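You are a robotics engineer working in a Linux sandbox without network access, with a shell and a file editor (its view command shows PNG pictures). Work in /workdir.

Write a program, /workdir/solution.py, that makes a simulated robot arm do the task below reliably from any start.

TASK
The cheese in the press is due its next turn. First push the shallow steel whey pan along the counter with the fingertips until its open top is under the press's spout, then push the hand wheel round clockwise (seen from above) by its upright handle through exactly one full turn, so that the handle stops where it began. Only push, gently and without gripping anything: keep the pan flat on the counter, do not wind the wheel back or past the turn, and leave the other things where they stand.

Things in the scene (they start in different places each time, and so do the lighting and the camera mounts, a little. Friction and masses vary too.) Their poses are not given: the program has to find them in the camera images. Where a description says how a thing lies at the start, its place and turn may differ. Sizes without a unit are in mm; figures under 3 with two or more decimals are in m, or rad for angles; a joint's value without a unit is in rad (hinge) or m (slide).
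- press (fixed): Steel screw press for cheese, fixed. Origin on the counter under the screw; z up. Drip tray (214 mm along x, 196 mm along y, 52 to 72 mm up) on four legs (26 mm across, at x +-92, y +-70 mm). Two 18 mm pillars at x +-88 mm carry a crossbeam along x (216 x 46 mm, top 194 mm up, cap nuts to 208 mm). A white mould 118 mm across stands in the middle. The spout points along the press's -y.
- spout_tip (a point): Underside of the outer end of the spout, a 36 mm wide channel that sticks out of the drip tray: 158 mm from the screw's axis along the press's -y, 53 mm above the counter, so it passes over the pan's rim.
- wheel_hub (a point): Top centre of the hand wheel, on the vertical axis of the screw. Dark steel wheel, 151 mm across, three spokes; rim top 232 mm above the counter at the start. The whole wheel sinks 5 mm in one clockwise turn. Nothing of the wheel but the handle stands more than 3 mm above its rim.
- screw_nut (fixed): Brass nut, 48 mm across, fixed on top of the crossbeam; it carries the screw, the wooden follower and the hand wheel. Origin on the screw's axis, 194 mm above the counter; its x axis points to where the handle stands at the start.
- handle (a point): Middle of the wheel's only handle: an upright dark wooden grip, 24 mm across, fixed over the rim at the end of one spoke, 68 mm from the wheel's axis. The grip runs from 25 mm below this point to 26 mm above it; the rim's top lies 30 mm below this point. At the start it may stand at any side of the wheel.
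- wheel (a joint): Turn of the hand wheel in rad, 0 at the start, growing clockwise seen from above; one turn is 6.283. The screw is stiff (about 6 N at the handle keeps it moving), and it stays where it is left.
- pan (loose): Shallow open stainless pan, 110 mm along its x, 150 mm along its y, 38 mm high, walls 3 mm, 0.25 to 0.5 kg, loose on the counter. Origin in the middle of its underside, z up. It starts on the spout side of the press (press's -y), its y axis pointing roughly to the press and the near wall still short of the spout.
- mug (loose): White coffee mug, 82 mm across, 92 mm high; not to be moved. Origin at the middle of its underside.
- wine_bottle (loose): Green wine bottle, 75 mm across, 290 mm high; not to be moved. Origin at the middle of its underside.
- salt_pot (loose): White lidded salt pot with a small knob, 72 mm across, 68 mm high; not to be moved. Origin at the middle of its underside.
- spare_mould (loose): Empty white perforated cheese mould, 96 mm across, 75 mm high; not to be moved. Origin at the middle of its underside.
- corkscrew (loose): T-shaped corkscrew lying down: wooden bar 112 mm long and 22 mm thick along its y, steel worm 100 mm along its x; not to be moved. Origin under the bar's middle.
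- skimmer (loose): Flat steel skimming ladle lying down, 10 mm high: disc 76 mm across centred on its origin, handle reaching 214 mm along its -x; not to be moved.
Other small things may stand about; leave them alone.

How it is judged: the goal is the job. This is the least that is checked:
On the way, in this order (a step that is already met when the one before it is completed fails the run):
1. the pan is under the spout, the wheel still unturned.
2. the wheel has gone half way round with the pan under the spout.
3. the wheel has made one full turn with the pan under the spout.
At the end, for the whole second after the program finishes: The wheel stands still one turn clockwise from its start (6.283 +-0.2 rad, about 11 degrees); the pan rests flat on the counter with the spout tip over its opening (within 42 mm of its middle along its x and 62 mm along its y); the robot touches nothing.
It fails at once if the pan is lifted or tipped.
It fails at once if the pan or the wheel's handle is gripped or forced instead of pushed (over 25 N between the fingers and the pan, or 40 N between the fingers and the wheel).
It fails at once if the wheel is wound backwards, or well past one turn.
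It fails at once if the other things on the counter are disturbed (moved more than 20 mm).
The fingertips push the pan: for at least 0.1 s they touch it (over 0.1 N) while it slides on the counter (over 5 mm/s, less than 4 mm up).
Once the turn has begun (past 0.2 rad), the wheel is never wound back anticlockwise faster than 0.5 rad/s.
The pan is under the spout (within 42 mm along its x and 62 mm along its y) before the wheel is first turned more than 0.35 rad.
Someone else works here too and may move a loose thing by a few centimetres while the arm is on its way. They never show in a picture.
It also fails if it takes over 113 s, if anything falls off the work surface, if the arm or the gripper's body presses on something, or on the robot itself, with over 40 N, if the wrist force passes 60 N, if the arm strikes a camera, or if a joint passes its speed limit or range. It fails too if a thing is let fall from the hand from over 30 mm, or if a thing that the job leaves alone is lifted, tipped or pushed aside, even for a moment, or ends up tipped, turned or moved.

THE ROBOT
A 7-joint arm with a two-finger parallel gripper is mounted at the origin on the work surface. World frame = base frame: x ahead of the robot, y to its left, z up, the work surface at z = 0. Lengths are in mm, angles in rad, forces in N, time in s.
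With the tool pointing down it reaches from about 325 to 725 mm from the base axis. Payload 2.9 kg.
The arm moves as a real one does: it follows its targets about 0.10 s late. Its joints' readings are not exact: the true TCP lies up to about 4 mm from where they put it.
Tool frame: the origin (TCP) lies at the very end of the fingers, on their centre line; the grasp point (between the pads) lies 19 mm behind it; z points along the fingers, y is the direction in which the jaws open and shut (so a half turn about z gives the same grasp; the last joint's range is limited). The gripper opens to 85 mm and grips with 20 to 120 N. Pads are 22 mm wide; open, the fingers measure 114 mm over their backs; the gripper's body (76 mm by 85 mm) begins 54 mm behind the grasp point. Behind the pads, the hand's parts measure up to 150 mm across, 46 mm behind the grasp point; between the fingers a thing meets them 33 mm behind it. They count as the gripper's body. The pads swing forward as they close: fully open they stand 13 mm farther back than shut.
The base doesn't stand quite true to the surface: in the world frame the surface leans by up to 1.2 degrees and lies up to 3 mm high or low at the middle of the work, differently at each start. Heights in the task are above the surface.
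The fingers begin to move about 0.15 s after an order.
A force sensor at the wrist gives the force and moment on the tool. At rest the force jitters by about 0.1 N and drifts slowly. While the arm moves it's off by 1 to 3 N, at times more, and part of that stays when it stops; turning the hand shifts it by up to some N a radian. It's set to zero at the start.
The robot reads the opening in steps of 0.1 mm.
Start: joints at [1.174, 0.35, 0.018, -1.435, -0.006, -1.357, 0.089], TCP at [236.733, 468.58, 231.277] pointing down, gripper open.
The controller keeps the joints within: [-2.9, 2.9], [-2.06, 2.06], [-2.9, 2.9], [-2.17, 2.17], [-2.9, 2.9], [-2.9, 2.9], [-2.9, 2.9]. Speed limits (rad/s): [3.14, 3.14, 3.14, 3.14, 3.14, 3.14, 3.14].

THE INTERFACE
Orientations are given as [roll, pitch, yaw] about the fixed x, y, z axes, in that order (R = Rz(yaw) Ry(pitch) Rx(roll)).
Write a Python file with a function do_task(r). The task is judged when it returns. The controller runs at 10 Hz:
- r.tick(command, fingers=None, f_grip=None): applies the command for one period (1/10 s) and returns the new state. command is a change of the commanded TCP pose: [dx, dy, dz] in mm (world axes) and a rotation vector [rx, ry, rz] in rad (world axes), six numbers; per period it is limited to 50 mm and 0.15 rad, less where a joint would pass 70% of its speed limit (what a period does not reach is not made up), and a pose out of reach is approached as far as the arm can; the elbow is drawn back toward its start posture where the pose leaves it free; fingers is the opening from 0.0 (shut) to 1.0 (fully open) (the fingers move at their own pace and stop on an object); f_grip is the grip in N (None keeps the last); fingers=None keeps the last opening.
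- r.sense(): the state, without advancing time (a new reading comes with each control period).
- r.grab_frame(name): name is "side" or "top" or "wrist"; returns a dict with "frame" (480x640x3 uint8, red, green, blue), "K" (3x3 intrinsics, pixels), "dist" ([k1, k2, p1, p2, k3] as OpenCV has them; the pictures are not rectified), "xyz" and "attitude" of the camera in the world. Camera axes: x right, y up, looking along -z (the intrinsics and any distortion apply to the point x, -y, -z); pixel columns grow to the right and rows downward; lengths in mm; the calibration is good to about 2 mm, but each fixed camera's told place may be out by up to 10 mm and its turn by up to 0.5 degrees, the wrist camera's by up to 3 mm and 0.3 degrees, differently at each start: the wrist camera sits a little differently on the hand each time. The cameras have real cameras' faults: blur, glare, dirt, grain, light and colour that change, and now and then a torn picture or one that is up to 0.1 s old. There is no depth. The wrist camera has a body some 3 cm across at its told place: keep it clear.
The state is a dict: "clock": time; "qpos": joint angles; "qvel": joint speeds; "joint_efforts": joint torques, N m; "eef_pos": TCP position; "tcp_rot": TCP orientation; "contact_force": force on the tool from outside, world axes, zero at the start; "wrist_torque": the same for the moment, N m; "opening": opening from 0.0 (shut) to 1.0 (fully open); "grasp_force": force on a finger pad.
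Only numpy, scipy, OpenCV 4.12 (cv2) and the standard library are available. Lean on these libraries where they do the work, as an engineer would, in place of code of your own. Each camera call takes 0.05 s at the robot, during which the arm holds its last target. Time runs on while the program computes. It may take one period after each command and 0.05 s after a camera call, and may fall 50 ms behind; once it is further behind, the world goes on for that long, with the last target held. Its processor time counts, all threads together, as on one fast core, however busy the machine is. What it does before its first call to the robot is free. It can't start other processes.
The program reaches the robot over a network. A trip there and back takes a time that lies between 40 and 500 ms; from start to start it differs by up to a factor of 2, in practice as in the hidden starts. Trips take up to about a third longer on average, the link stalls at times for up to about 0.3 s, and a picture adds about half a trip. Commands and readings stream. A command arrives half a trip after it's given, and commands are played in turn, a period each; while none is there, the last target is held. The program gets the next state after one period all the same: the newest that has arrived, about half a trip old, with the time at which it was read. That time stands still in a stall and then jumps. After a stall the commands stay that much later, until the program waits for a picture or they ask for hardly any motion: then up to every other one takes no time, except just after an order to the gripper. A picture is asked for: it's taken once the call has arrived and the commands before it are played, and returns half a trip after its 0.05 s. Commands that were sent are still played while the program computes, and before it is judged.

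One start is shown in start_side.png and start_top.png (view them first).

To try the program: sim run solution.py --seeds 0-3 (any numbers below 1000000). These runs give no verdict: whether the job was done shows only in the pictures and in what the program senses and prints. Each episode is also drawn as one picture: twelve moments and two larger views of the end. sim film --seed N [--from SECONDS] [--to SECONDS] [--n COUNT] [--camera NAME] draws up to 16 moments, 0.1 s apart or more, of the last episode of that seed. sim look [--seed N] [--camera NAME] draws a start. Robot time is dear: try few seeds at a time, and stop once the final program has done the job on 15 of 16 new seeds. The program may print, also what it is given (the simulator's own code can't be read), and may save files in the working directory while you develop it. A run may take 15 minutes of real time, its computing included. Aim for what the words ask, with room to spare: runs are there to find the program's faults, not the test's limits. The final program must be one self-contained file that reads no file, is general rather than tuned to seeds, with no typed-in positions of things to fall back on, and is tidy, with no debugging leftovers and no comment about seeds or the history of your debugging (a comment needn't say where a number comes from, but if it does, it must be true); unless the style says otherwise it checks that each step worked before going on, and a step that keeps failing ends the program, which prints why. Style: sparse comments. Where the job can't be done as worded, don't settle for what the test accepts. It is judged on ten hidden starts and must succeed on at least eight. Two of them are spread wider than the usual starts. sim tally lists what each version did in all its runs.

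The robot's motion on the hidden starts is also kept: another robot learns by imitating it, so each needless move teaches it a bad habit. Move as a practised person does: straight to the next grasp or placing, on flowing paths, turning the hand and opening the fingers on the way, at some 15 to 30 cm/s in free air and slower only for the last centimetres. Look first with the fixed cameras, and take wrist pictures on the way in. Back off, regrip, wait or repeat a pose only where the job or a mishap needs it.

View /workdir/start_side.png

View /workdir/start_top.png

```bash
cd /workdir; ls -la; sim --help; sim run --help; sim look --help; sim film --help; nproc; python3 -V
```

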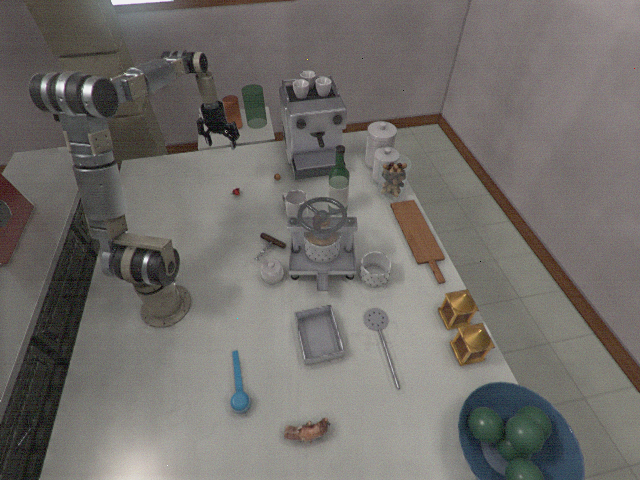

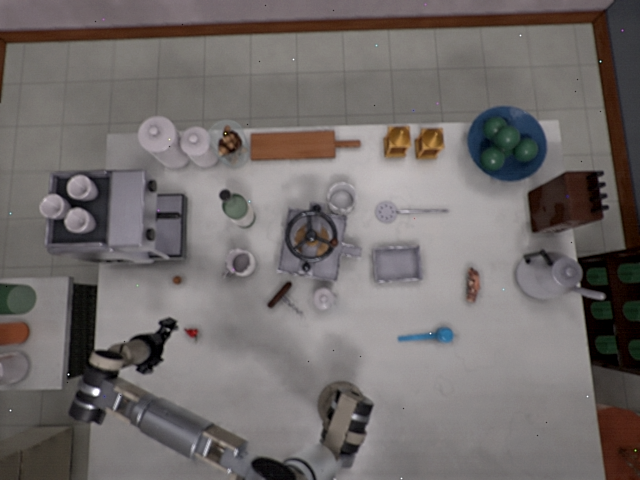

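```text
total 956
drwxr-xr-x  3 agent agent   4096 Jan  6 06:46 .
drwxr-xr-x 23 root  root    4096 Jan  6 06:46 ..
drwxr-xr-x  2 agent agent   4096 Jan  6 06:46 pics
-rw-r--r--  1 agent agent 587275 Jan  1  1970 start_side.png
-rw-r--r--  1 agent agent 375854 Jan  1  1970 start_top.png
usage: sim [-h] {run,look,film,tally} ...

positional arguments:
  {run,look,film,tally}

options:
  -h, --help            show this help message and exit
usage: sim run [-h] [--seeds SEEDS] [--film] program

positional arguments:
  program

options:
  -h, --help     show this help message and exit
  --seeds SEEDS
  --film
usage: sim look [-h] [--seed SEED] [--camera CAMERA]

options:
  -h, --help       show this help message and exit
  --seed SEED
  --camera CAMERA
usage: sim film [-h] [--seed SEED] [--from START] [--to STOP] [--n N]
                [--camera CAMERA]

options:
  -h, --help       show this help message and exit
  --seed SEED
  --from START
  --to STOP
  --n N
  --camera CAMERA
4
Python 3.13.15
```

```bash
cd /workdir; ls pics; for s in 0 1 2; do sim look --seed $s; done; sim look --seed 0 --camera wrist; ls -la pics; sim tally; python3 -c "import matplotlib; print('mpl')"; pip list 2>/dev/null
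```

```text
picture: /workdir/pics/look_1.png
picture: /workdir/pics/look_2.png
picture: /workdir/pics/look_3.png
picture: /workdir/pics/look_4.png
total 1628
drwxr-xr-x 2 agent agent   4096 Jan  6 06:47 .
drwxr-xr-x 3 agent agent   4096 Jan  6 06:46 ..
-rw-r--r-- 1 agent agent 433078 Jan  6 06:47 look_1.png
-rw-r--r-- 1 agent agent 438851 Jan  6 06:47 look_2.png
-rw-r--r-- 1 agent agent 430961 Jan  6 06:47 look_3.png
-rw-r--r-- 1 agent agent 345455 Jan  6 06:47 look_4.png
no runs yet
Traceback (most recent call last):
  File "<string>", line 1, in <module>
    import matplotlib; print('mpl')
    ^^^^^^^^^^^^^^^^^
ModuleNotFoundError: No module named 'matplotlib'
```

View /workdir/pics/look_1.png

View /workdir/pics/look_2.png

View /workdir/pics/look_3.png

View /workdir/pics/look_4.png

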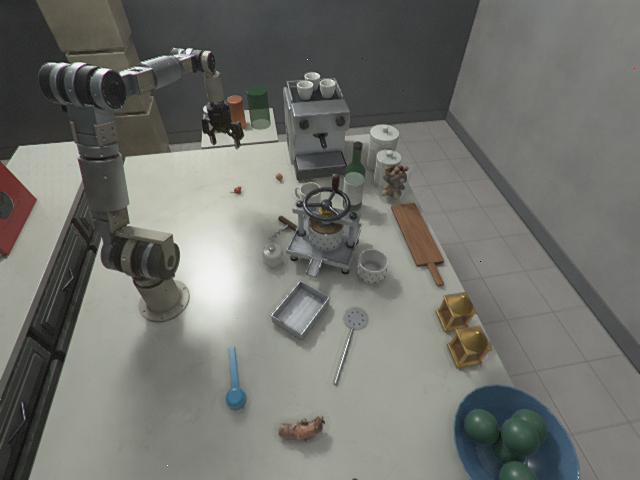

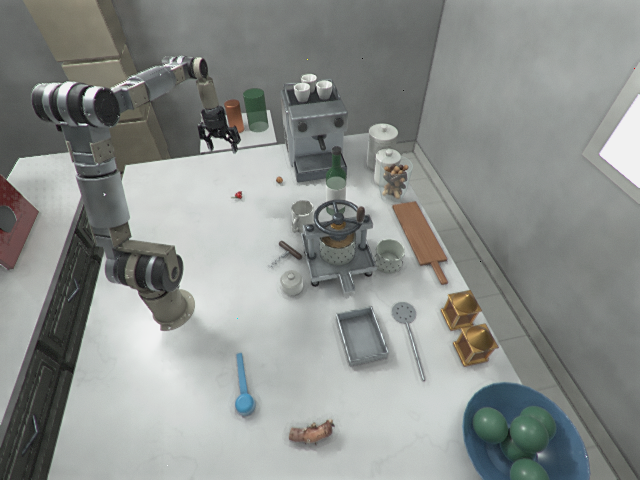

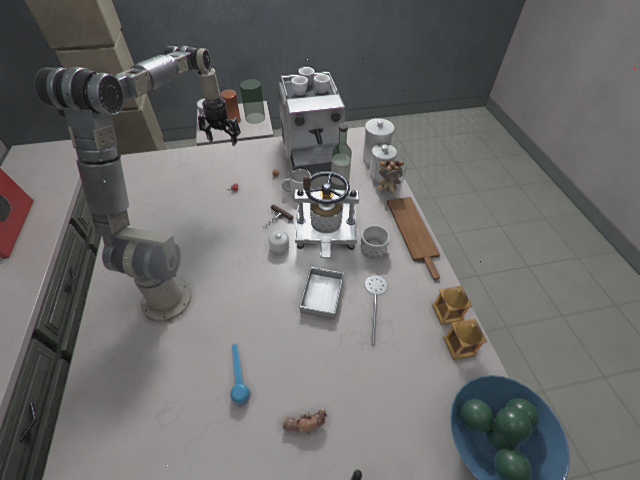

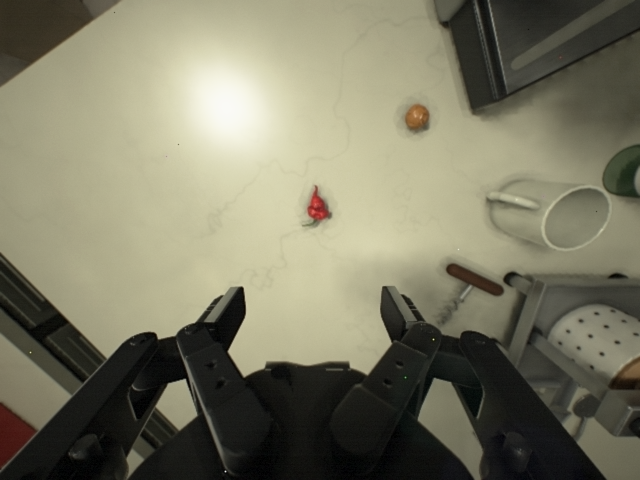

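```bash
cd /workdir; mkdir -p data dev; cat > dev/grab.py <<'E'
import pickle, time, os, numpy as np
def do_task(r):
    s=r.sense(); out={'s':s}
    print(s)
    for n in ['top','side','wrist','top','side']:
        f=r.grab_frame(n); out.setdefault(n,[]).append(f)
        print(n,{k:v for k,v in f.items() if k!='frame'}, r.sense()['clock'])
    i=0
    while os.path.exists(f'/workdir/data/g{i}.pkl'): i+=1
    pickle.dump(out,open(f'/workdir/data/g{i}.pkl','wb')); print('saved',i)
E
sim run dev/grab.py --seeds 0-1; ls data
```

```text
seed 0: ran (3.2 s)
  peaks (forces smoothed over 0.04 s; joint_speed as a share of its limit): {'wrist_N': 0.83, 'joint_speed': 0.01}
  printed:
    {'clock': 0.0, 'qpos': array([ 1.1732969 ,  0.35488212,  0.02235117, -1.44149153, -0.00582453,
           -1.35560057,  0.09075105]), 'qvel': array([-1.92227758e-03,  6.69088770e-05, -1.15021484e-03, -6.76214500e-04,
            6.43706646e-04,  2.92798363e-03,  1.34290401e-06]), 'joint_efforts': array([-1.08262981e-01, -2.36202693e+01, -1.22894269e+00,  1.23160213e+01,
           -2.26070629e+00, -4.68921139e-02,  2.23981265e-02]), 'eef_pos': array([234.25455685, 467.68988717, 225.80640001]), 'tcp_rot': array([-3.14044486,  0.01044067,  1.10484886]), 'contact_force': array([0., 0., 0.]), 'wrist_torque': array([-0.00307815, -0.00199106, -0.00463003]), 'grasp_force': 0.0, 'opening': 1.0000585480093676}
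    top {'K': array([[388.57,   0.  , 314.81],
           [  0.  , 388.52, 244.15],
           [  0.  ,   0.  ,   1.  ]]), 'dist': array([-0.04981,  0.05189, -0.00034,  0.00079, -0.01515]), 'xyz': array([ 328.19572441,   44.72573777, 1297.43261501]), 'attitude': array([ 0.16089052,  0.00958486, -1.58095372])} 0.2833
    side {'K': array([[366.73,   0.  , 320.78],
           [  0.  , 366.79, 231.74],
           [  0.  ,   0.  ,   1.  ]]), 'dist': array([-3.283e-02,  3.659e-02, -2.300e-04,  3.000e-05, -1.260e-02]), 'xyz': array([ 371.19377059, -710.0973903 ,  995.49274058]), 'attitude': array([ 7.54226606e-01,  5.54478647e-04, -1.77488094e-01])} 0.65
    wrist {'K': array([[231.52289951,   0.        , 321.1369028 ],
           [  0.        , 231.62570016, 240.86803954],
           [  0.        ,   0.        ,   1.        ]]), 'dist': array([0., 0., 0., 0., 0.]), 'xyz': array([275.13471223, 534.20150218, 366.86061554]), 'attitude': array([-0.31397837,  0.00085512, -0.46544062])} 1.05
    top {'K': array([[388.57,   0.  , 314.81],
           [  0.  , 388.52, 244.15],
           [  0.  ,   0.  ,   1.  ]]), 'dist': array([-0.04981,  0.05189, -0.00034,  0.00079, -0.01515]), 'xyz': array([ 328.19572441,   44.72573777, 1297.43261501]), 'attitude': array([ 0.16089052,  0.00958486, -1.58095372])} 1.4083
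    side {'K': array([[366.73,   0.  , 320.78],
           [  0.  , 366.79, 231.74],
           [  0.  ,   0.  ,   1.  ]]), 'dist': array([-3.283e-02,  3.659e-02, -2.300e-04,  3.000e-05, -1.260e-02]), 'xyz': array([ 371.19377059, -710.0973903 ,  995.49274058]), 'attitude': array([ 7.54226606e-01,  5.54478647e-04, -1.77488094e-01])} 1.7917
    saved 1
seed 1: ran (2.56 s)
  peaks (forces smoothed over 0.04 s; joint_speed as a share of its limit): {'wrist_N': 0.46, 'joint_speed': 0.01}
  printed:
    {'clock': 0.0, 'qpos': array([ 1.17784829,  0.35470765,  0.02229221, -1.43477434, -0.00586215,
           -1.35864154,  0.09109633]), 'qvel': array([ 0.0031347 , -0.00018758,  0.00482256,  0.00232216,  0.00429829,
            0.0007573 ,  0.00061922]), 'joint_efforts': array([-8.32210310e-01, -2.33219146e+01, -1.31297167e+00,  1.73028590e+01,
           -2.31958378e+00,  3.47632525e-02,  2.20284000e-02]), 'eef_pos': array([232.80268609, 470.32414196, 228.41716894]), 'tcp_rot': array([-3.14016777,  0.00660069,  1.10896451]), 'contact_force': array([0., 0., 0.]), 'wrist_torque': array([ 0.00456896, -0.01045356,  0.00309279]), 'grasp_force': 0.0, 'opening': 1.0000585480093676}
    top {'K': array([[388.57,   0.  , 314.81],
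           [  0.  , 388.52, 244.15],
           [  0.  ,   0.  ,   1.  ]]), 'dist': array([-0.04981,  0.05189, -0.00034,  0.00079, -0.01515]), 'xyz': array([ 327.06651284,   72.69255231, 1315.6924944 ]), 'attitude': array([ 0.15369108,  0.00532094, -1.59066412])} 0.1833
    side {'K': array([[366.73,   0.  , 320.78],
           [  0.  , 366.79, 231.74],
           [  0.  ,   0.  ,   1.  ]]), 'dist': array([-3.283e-02,  3.659e-02, -2.300e-04,  3.000e-05, -1.260e-02]), 'xyz': array([ 387.38661761, -683.93933715, 1018.98423774]), 'attitude': array([ 0.72551967,  0.03679043, -0.20502472])} 0.425
    wrist {'K': array([[231.52289951,   0.        , 321.1369028 ],
           [  0.        , 231.62570016, 240.86803954],
           [  0.        ,   0.        ,   1.        ]]), 'dist': array([0., 0., 0., 0., 0.]), 'xyz': array([273.06188917, 536.59606822, 369.59454645]), 'attitude': array([-0.31044319,  0.00108121, -0.46101605])} 0.6917
    top {'K': array([[388.57,   0.  , 314.81],
           [  0.  , 388.52, 244.15],
           [  0.  ,   0.  ,   1.  ]]), 'dist': array([-0.04981,  0.05189, -0.00034,  0.00079, -0.01515]), 'xyz': array([ 327.06651284,   72.69255231, 1315.6924944 ]), 'attitude': array([ 0.15369108,  0.00532094, -1.59066412])} 0.9417
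    side {'K': array([[366.73,   0.  , 320.78],
           [  0.  , 366.79, 231.74],
           [  0.  ,   0.  ,   1.  ]]), 'dist': array([-3.283e-02,  3.659e-02, -2.300e-04,  3.000e-05, -1.260e-02]), 'xyz': array([ 387.38661761, -683.93933715, 1018.98423774]), 'attitude': array([ 0.72551967,  0.03679043, -0.20502472])} 1.1917
    saved 0
2 run
g0.pkl
g1.pkl
```

```bash
cd /workdir; cat > dev/v.py <<'E'
import pickle,cv2,numpy as np
rows=[]
for i in (1,0):
    d=pickle.load(open(f'data/g{i}.pkl','rb'))
    a=d['top'][0]['frame'][160:330,230:460]; b=d['side'][0]['frame'][170:380,220:420]
    a=cv2.resize(a,None,fx=4,fy=4,interpolation=cv2.INTER_CUBIC); b=cv2.resize(b,(648,680),interpolation=cv2.INTER_CUBIC)
    rows.append(np.hstack([a,b]))
cv2.imwrite('pics/v.png',np.vstack(rows)[...,::-1])
E
python3 dev/v.py; ls pics
```

View /workdir/pics/v.png

```text
look_1.png
look_2.png
look_3.png
look_4.png
v.png
```

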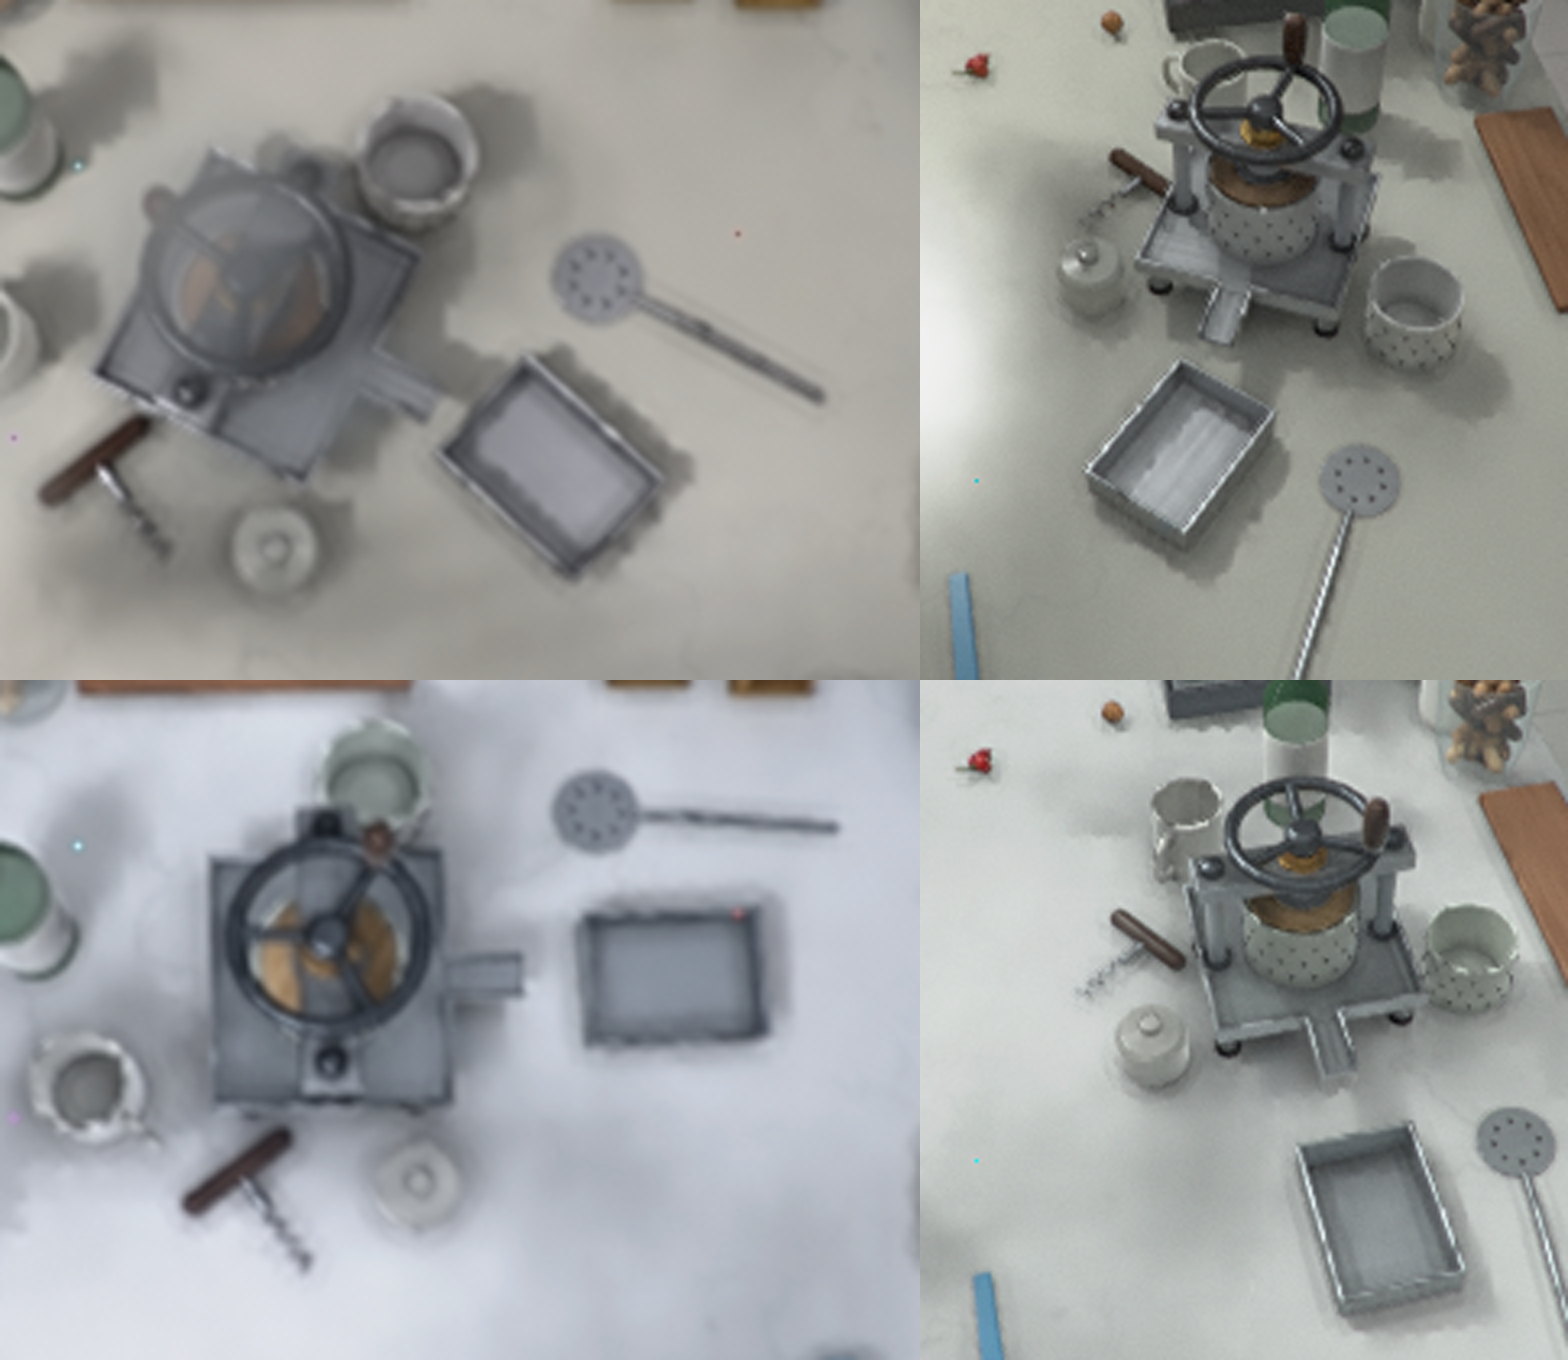

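```bash
cd /workdir; cat > dev/grab.py <<'E'
import pickle, numpy as np
def do_task(r):
    s=r.sense(); out={'s':s}
    for n in ['top','side']:
        out[n]=[r.grab_frame(n)]
    k='%d_%d'%(out['top'][0]['xyz'][0]*10,out['top'][0]['xyz'][2]*10)
    pickle.dump(out,open(f'/workdir/data/g{k}.pkl','wb')); print('saved',k,r.sense()['clock'])
E
sim run dev/grab.py --seeds 2-13 | grep -E "seed|saved"
cat > dev/v.py <<'E'
import pickle,cv2,numpy as np,glob
t=[]
for f in sorted(glob.glob('data/g*.pkl'))[2:]:
    d=pickle.load(open(f,'rb'))
    a=d['top'][0]['frame'][150:350,210:480]; b=d['side'][0]['frame'][160:400,210:440]
    a=cv2.resize(a,(405,300),interpolation=cv2.INTER_CUBIC); b=cv2.resize(b,(288,300),interpolation=cv2.INTER_CUBIC)
    t.append(np.hstack([a,b]))
cv2.imwrite('pics/v.png',np.vstack([np.hstack(t[i:i+3]) for i in range(0,12,3)])[...,::-1])
E
python3 dev/v.py
```

View /workdir/pics/v.png

```text
seed 2: ran (2.05 s)
    saved 3155_13214 0.6333
seed 3: ran (2.05 s)
    saved 3065_13166 0.6417
seed 4: ran (2.04 s)
    saved 3226_13196 0.6333
seed 5: ran (2.02 s)
    saved 3178_13024 0.6167
seed 6: ran (1.78 s)
    saved 3614_13129 0.4167
seed 7: ran (1.82 s)
    saved 2889_12969 0.4583
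seed 8: ran (2.06 s)
    saved 3483_13128 0.6583
seed 9: ran (2.04 s)
    saved 3380_13209 0.6417
seed 10: ran (2.06 s)
    saved 3625_13272 0.65
seed 11: ran (2.11 s)
    saved 3018_13207 0.7
seed 12: ran (1.82 s)
    saved 3076_13049 0.45
seed 13: ran (2.08 s)
    saved 3569_13245 0.675
```

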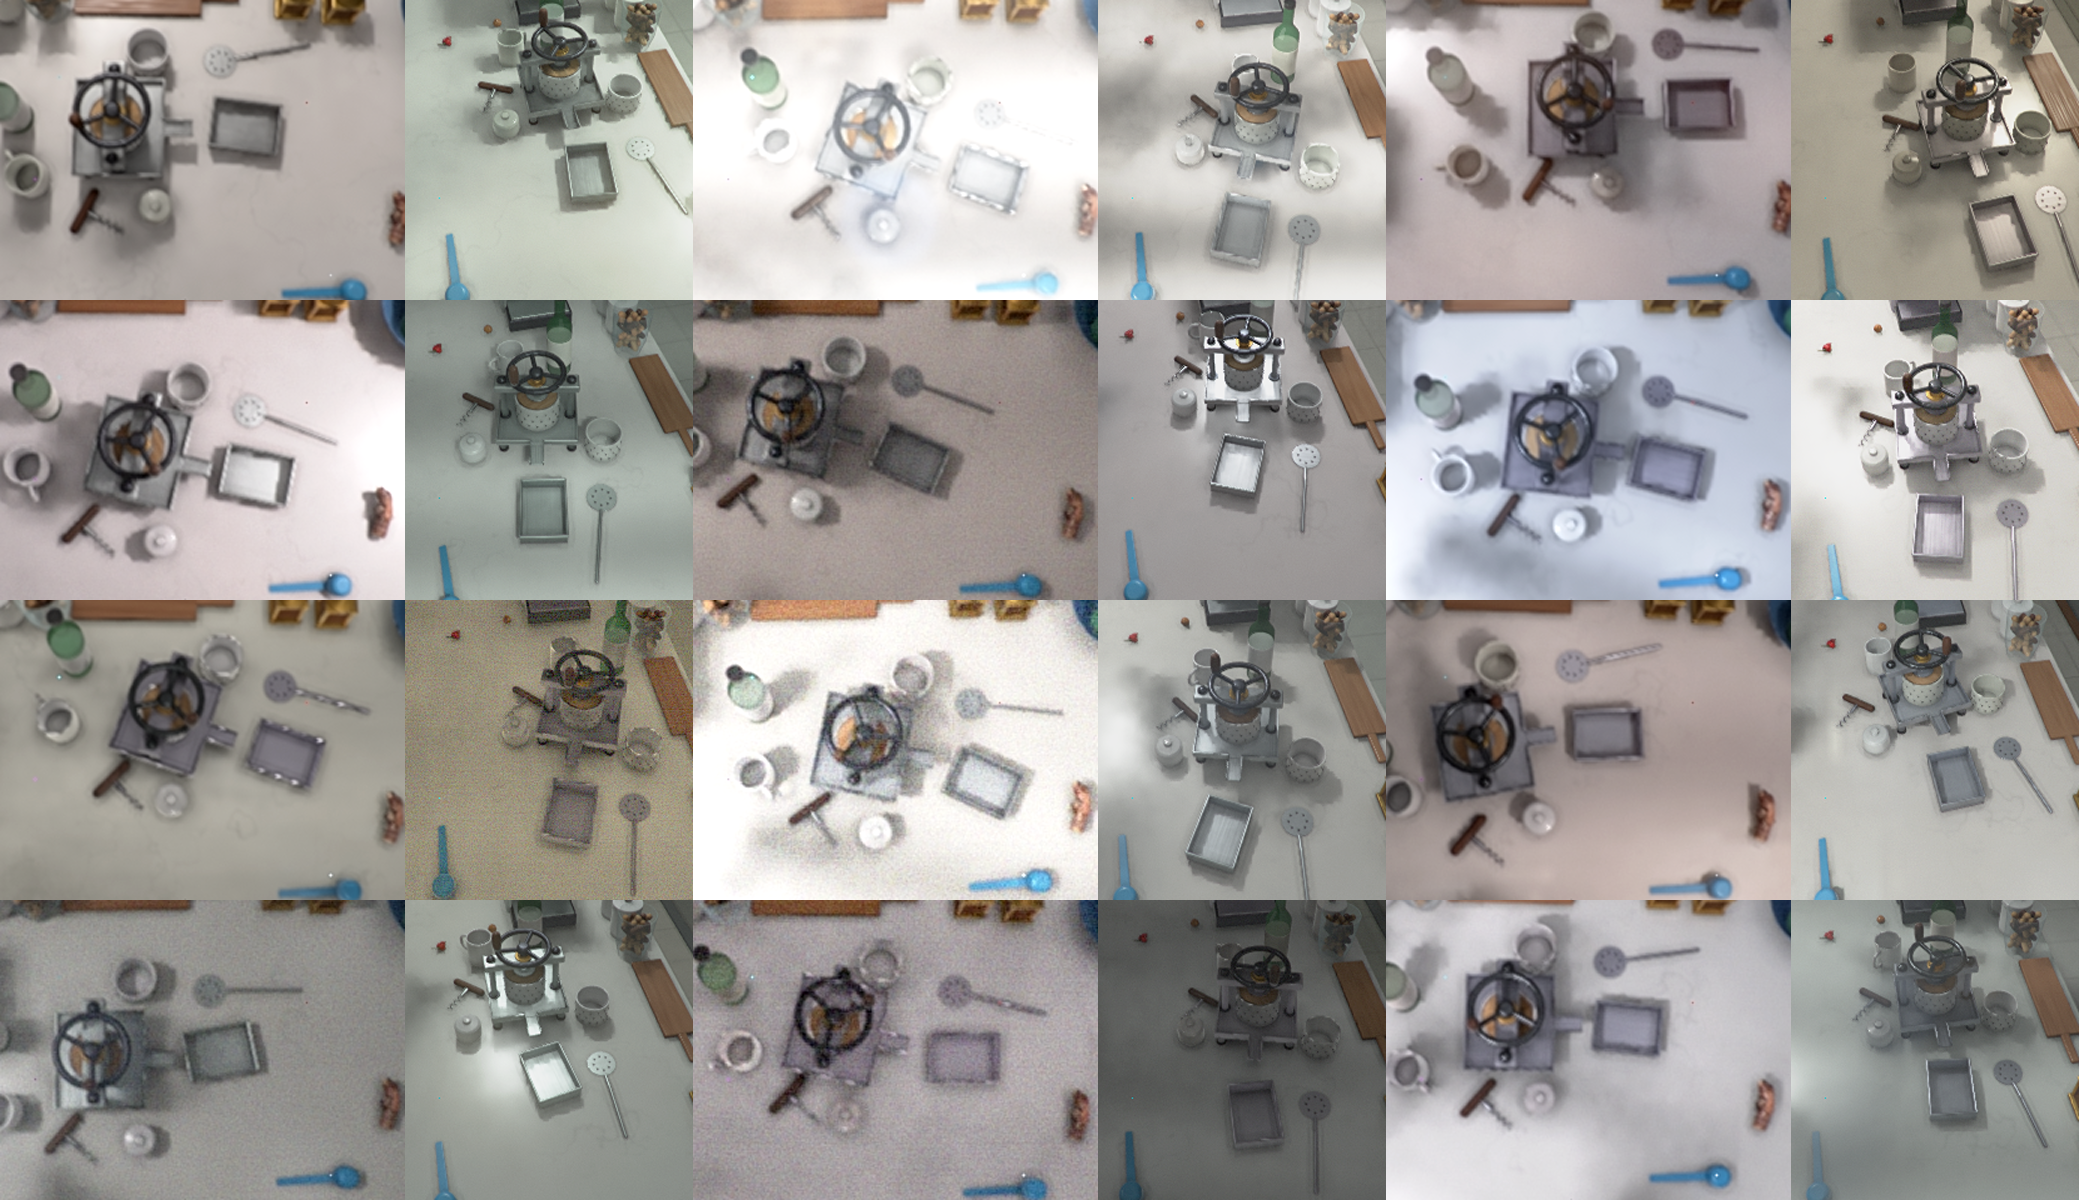

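```bash
cd /workdir; cat > dev/vis.py <<'E'
import cv2
import numpy as np
from scipy.spatial.transform import Rotation

cv2.setNumThreads(1)
RIM_Z, RIM_R, CRANK = 224.5, 7.5, 68.0

def line(a, b, step=10.0, radius=0.0):
    a, b = np.array(a, float), np.array(b, float)
    length = np.linalg.norm(b - a)
    n = max(2, round(length / step))
    points = a + np.outer((np.arange(n) + 0.5) / n, b - a)
    return outline(points, np.tile((b - a) / length, (n, 1)), radius)

def ring(r, z, n, radius=0.0):
    a = np.arange(n) * 2 * np.pi / n
    c, s = np.cos(a), np.sin(a)
    return outline(np.c_[r * c, r * s, np.full(n, z)], np.c_[-s, c, 0 * a], radius)

def outline(points, tangents, radius):
    offsets = (radius, -radius) if radius else (0.0,)
    return np.vstack([np.c_[points, tangents, np.full(len(points), o)] for o in offsets])

def rectangle(hx, hy, z, step=10.0):
    c = [(hx, hy, z), (-hx, hy, z), (-hx, -hy, z), (hx, -hy, z)]
    return np.vstack([line(c[i - 1], c[i], step) for i in range(4)])

RIM = ring(CRANK, RIM_Z, 36, RIM_R)
FRAME = np.vstack([rectangle(106, 97, 72, 14), rectangle(108, 23, 194, 14),
                   line((17, -100, 66), (17, -158, 66), 5), line((-17, -100, 66), (-17, -158, 66), 5),
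                   line((-17, -158, 55), (17, -158, 55), 5)])
PRESS = np.vstack([RIM, FRAME])
PAN = rectangle(53.5, 73.5, 38, 8)

class View:
    def __init__(self, shot):
        self.K = np.array(shot["K"], float)
        self.image = shot["frame"]
        if np.any(shot["dist"]):
            self.image = cv2.undistort(self.image, self.K, np.array(shot["dist"], float))
        self.origin = np.array(shot["xyz"], float)
        self.R = Rotation.from_euler("xyz", shot["attitude"]).as_matrix() * [1, -1, -1]
        grey = cv2.GaussianBlur(cv2.cvtColor(self.image, cv2.COLOR_RGB2GRAY).astype(np.float32), (0, 0), 0.8)
        gx, gy = cv2.Scharr(grey, -1, 1, 0) / 32, cv2.Scharr(grey, -1, 0, 1) / 32
        power = gx * gx + gy * gy
        floor = 6 * np.median(power[::4, ::4]) + 1.0 + 0.5 * cv2.blur(power, (15, 15))
        self.fields = {0: cv2.merge([(gx * gx - gy * gy) / (power + floor), 2 * gx * gy / (power + floor)])}

    def field(self, blur):
        if blur not in self.fields:
            self.fields[blur] = cv2.GaussianBlur(self.fields[0], (0, 0), blur)
        return self.fields[blur]

    def project(self, points):
        p = (np.asarray(points, float) - self.origin) @ self.R @ self.K.T
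        return p[..., :2] / p[..., 2:]

    def edges(self, model, poses):
        poses = np.atleast_2d(poses)
        M = self.K @ self.R.T
        c, s = np.cos(poses[:, 3:]), np.sin(poses[:, 3:])
        A = np.stack([c * M[:, 0] + s * M[:, 1], c * M[:, 1] - s * M[:, 0],
                      np.broadcast_to(M[:, 2], (len(poses), 3))], -1).transpose(1, 0, 2).astype(np.float32)
        model = model.astype(np.float32)
        p = A @ model[:, :3].T + (M @ (poses[:, :3] - self.origin).T).astype(np.float32)[..., None]
        t = A @ model[:, 3:6].T
        depth = np.maximum(p[2], 1)
        u, v = p[0] / depth, p[1] / depth
        nu, nv = v * t[2] - t[1], t[0] - u * t[2]
        norm = np.sqrt(nu * nu + nv * nv) + 1e-6
        nu, nv = nu / norm, nv / norm
        f = np.float32(self.K[0, 0])
        slant = (nu * (u - np.float32(self.K[0, 2])) + nv * (v - np.float32(self.K[1, 2])))
        offset = model[:, 6] * np.sqrt(f * f + slant * slant) / depth
        return u + offset * nu, v + offset * nv, nu, nv

    def score(self, model, poses, blur):
        u, v, nu, nv = self.edges(model, poses)
        e = cv2.remap(self.field(blur), u, v, cv2.INTER_LINEAR)
        return (e[..., 0] * (nu * nu - nv * nv) + e[..., 1] * 2 * nu * nv).mean(1)

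def grid(centre, spans, steps):
    axes = [c + np.arange(-round(s / d), round(s / d) + 1) * d for c, s, d in zip(centre, spans, steps)]
    return np.stack(np.meshgrid(*axes, indexing="ij"), -1).reshape(-1, 4)

def best(view, model, poses, blur):
    score = view.score(model, poses, blur)
    return poses[score.argmax()], float(score.max())

def climb(view, model, pose, steps, blur, rounds=4):
    steps = np.array(steps, float)
    for _ in range(rounds):
        for _ in range(6):
            new, score = best(view, model, grid(pose, steps, steps + 1e-9), blur)
            if np.allclose(new, pose):
                break
            pose = new
        steps /= 2
    return pose, score

def peaks(poses, score, count, apart):
    score = score.copy()
    for _ in range(count):
        pose = poses[score.argmax()]
        score[np.hypot(*(poses[:, :2] - pose[:2]).T) < apart] = -1
        yield pose
E
cat > dev/t1.py <<'E'
import sys,glob,pickle,time; sys.path.insert(0,'dev')
from vis import *
def draw(v,items,box,sc):
    im=cv2.resize(v.image,None,fx=sc,fy=sc,interpolation=cv2.INTER_CUBIC)
    for m,p,col in items:
        u,w,_,_=v.edges(m,p)
        for a,b in zip(u[0],w[0]): cv2.circle(im,(int((a+.5)*sc),int((b+.5)*sc)),1,col,-1)
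    return im[box[1]*sc:box[3]*sc,box[0]*sc:box[2]*sc]
if __name__=='__main__':
  t=[]
  for f in sorted(glob.glob('data/g*.pkl')):
    d=pickle.load(open(f,'rb')); row=[]
    for n in ('top','side'):
        t0=time.time()
        v=View(d[n][0])
        g=grid((520,0,0,0),(240,350,0,0),(7,7,1,1))
        s=v.score(RIM[::2],g,1.5)
        res=[]
        for p in peaks(g,s,4,25):
            p,_=climb(v,RIM,p,(4,4,0,0),0,2)
            p,_=best(v,PRESS,grid(p,(0,0,0,np.pi),(1,1,1,.05)),1.5)
            res.append(climb(v,PRESS,p,(3,3,0,.03),0,3))
        res.sort(key=lambda r:-r[1]); p,sp=res[0]
        c=p+[280*np.sin(p[3]),-280*np.cos(p[3]),0,0]
        g=grid(c,(110,110,0,.7),(9,9,1,.14))
        s=v.score(PAN[::2],g,2)
        r2=sorted([climb(v,PAN,q,(4,4,0,.06),0,3) for q in peaks(g,s,4,12)],key=lambda r:-r[1]); q,sq=r2[0]
        dd=q[:2]-p[:2]; cs,sn=np.cos(p[3]),np.sin(p[3])
        print(f[5:15],n,p.round(2),'%.2f %.2f'%(sp,res[1][1]),q.round(2),'%.2f'%sq,'rel %.0f %.0f %.2f'%(cs*dd[0]+sn*dd[1],-sn*dd[0]+cs*dd[1],q[3]-p[3]),'t %.2f'%(time.time()-t0))
        row.append(draw(v,[(PRESS,p,(255,0,0)),(PAN,q,(0,255,0))],(230,160,460,360) if n=='top' else (240,170,400,370),2))
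    t.append(np.hstack(row))
  cv2.imwrite('pics/v.png',np.vstack([np.hstack(t[i:i+3]) for i in range(0,12,3)])[...,::-1])
E
export OMP_NUM_THREADS=1 OPENBLAS_NUM_THREADS=1; python3 -c "import numpy as np; np.set_printoptions(suppress=True); exec(open('dev/t1.py').read())"
```

View /workdir/pics/v.png

```text
g0.pkl top [554.25  82.75   0.     0.01] 0.44 0.22 [ 554.35 -202.24    0.      0.01] 0.67 rel -2 -285 0.00 t 0.10
g0.pkl side [563.25  59.     0.     0.  ] 0.41 0.21 [ 558.95 -227.      0.     -0.01] 0.56 rel -5 -286 -0.01 t 0.08
g1.pkl top [546.25 120.5    0.    -0.49] 0.38 0.19 [ 431.86 -142.22    0.     -0.73] 0.56 rel 23 -286 -0.23 t 0.07
g1.pkl side [535.25 118.25   0.    -0.47] 0.40 0.17 [ 415.82 -119.07    0.     -0.75] 0.73 rel 2 -266 -0.28 t 0.07
g2889_1296 top [550.75 165.25   0.     0.02] 0.43 0.21 [ 569.05 -108.68    0.     -0.1 ] 0.72 rel 12 -274 -0.12 t 0.07
g2889_1296 side [546.   173.5    0.     0.01] 0.44 0.14 [ 563.1  -105.49    0.     -0.13] 0.77 rel 15 -279 -0.14 t 0.07
g3018_1320 top [517.25  37.     0.    -0.36] 0.41 0.22 [ 436.27 -215.3     0.     -0.37] 0.49 rel 12 -265 -0.02 t 0.07
g3018_1320 side [531.5   40.75   0.    -0.38] 0.39 0.26 [ 452.64 -238.28    0.     -0.38] 0.47 rel 30 -288 0.00 t 0.07
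g3065_1316 top [578.25  20.5    0.     0.04] 0.47 0.19 [ 602.15 -266.25    0.      0.03] 0.66 rel 12 -288 -0.02 t 0.07
g3065_1316 side [578.25  18.75   0.     0.07] 0.36 0.17 [ 600.44 -266.66    0.      0.05] 0.80 rel 4 -286 -0.01 t 0.08
g3076_1304 top [496.75 103.     0.    -0.23] 0.43 0.43 [ 455.28 -156.94    0.     -0.23] 0.75 rel 18 -263 0.00 t 0.09
g3076_1304 side [488.5  105.     0.    -0.21] 0.42 0.37 [ 435.82 -162.99    0.     -0.21] 0.68 rel 4 -273 0.00 t 0.08
g3155_1321 top [574.   182.75   0.    -0.22] 0.40 0.15 [499.26 -80.8    0.    -0.4 ] 0.54 rel -17 -273 -0.19 t 0.07
g3155_1321 side [571.5  190.5    0.    -0.19] 0.39 0.21 [503.93 -77.33   0.    -0.39] 0.71 rel -15 -276 -0.20 t 0.08
g3178_1302 top [508.25  39.75   0.    -0.12] 0.45 0.17 [ 459.04 -237.15    0.     -0.28] 0.57 rel -15 -281 -0.16 t 0.08
g3178_1302 side [509.25  41.25   0.    -0.15] 0.37 0.19 [ 458.41 -218.61    0.     -0.29] 0.72 rel -11 -265 -0.14 t 0.07
g3226_1319 top [582.75  59.5    0.    -0.32] 0.45 0.20 [ 492.67 -195.29    0.     -0.46] 0.47 rel -5 -270 -0.14 t 0.07
g3226_1319 side [584.25  58.     0.    -0.33] 0.39 0.18 [ 512.19 -212.43    0.     -0.33] 0.50 rel 21 -279 0.00 t 0.08
g3380_1320 top [530.5   40.5    0.    -0.21] 0.37 0.16 [ 451.45 -253.2     0.     -0.46] 0.58 rel -15 -304 -0.25 t 0.08
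g3380_1320 side [514.25  40.75   0.    -0.26] 0.31 0.19 [ 429.94 -228.02    0.     -0.48] 0.81 rel -13 -281 -0.22 t 0.07
g3483_1312 top [509.5  176.25   0.     0.2 ] 0.46 0.18 [562.13 -75.17   0.     0.09] 0.64 rel 2 -257 -0.11 t 0.08
g3483_1312 side [505.25 165.75   0.     0.2 ] 0.38 0.18 [ 538.88 -106.67    0.      0.04] 0.56 rel -21 -274 -0.16 t 0.08
g3569_1324 top [487.75 196.75   0.     0.  ] 0.39 0.15 [508.75 -68.25   0.     0.2 ] 0.59 rel 21 -265 0.20 t 0.07
g3569_1324 side [472.75 192.5    0.    -0.02] 0.44 0.15 [488.15 -72.44   0.     0.18] 0.76 rel 21 -265 0.20 t 0.07
g3614_1312 top [557.75  85.25   0.    -0.18] 0.39 0.17 [ 502.24 -202.97    0.      0.03] 0.42 rel -2 -294 0.22 t 0.07
g3614_1312 side [566.25  98.     0.    -0.24] 0.45 0.16 [ 509.05 -201.3     0.     -0.03] 0.54 rel 14 -304 0.20 t 0.09
g3625_1327 top [540.75 127.     0.    -0.  ] 0.43 0.43 [ 554.35 -153.      0.     -0.05] 0.62 rel 15 -280 -0.04 t 0.08
g3625_1327 side [540.25 143.5    0.    -0.04] 0.38 0.13 [ 539.35 -122.25    0.     -0.06] 0.61 rel 10 -266 -0.02 t 0.07
```

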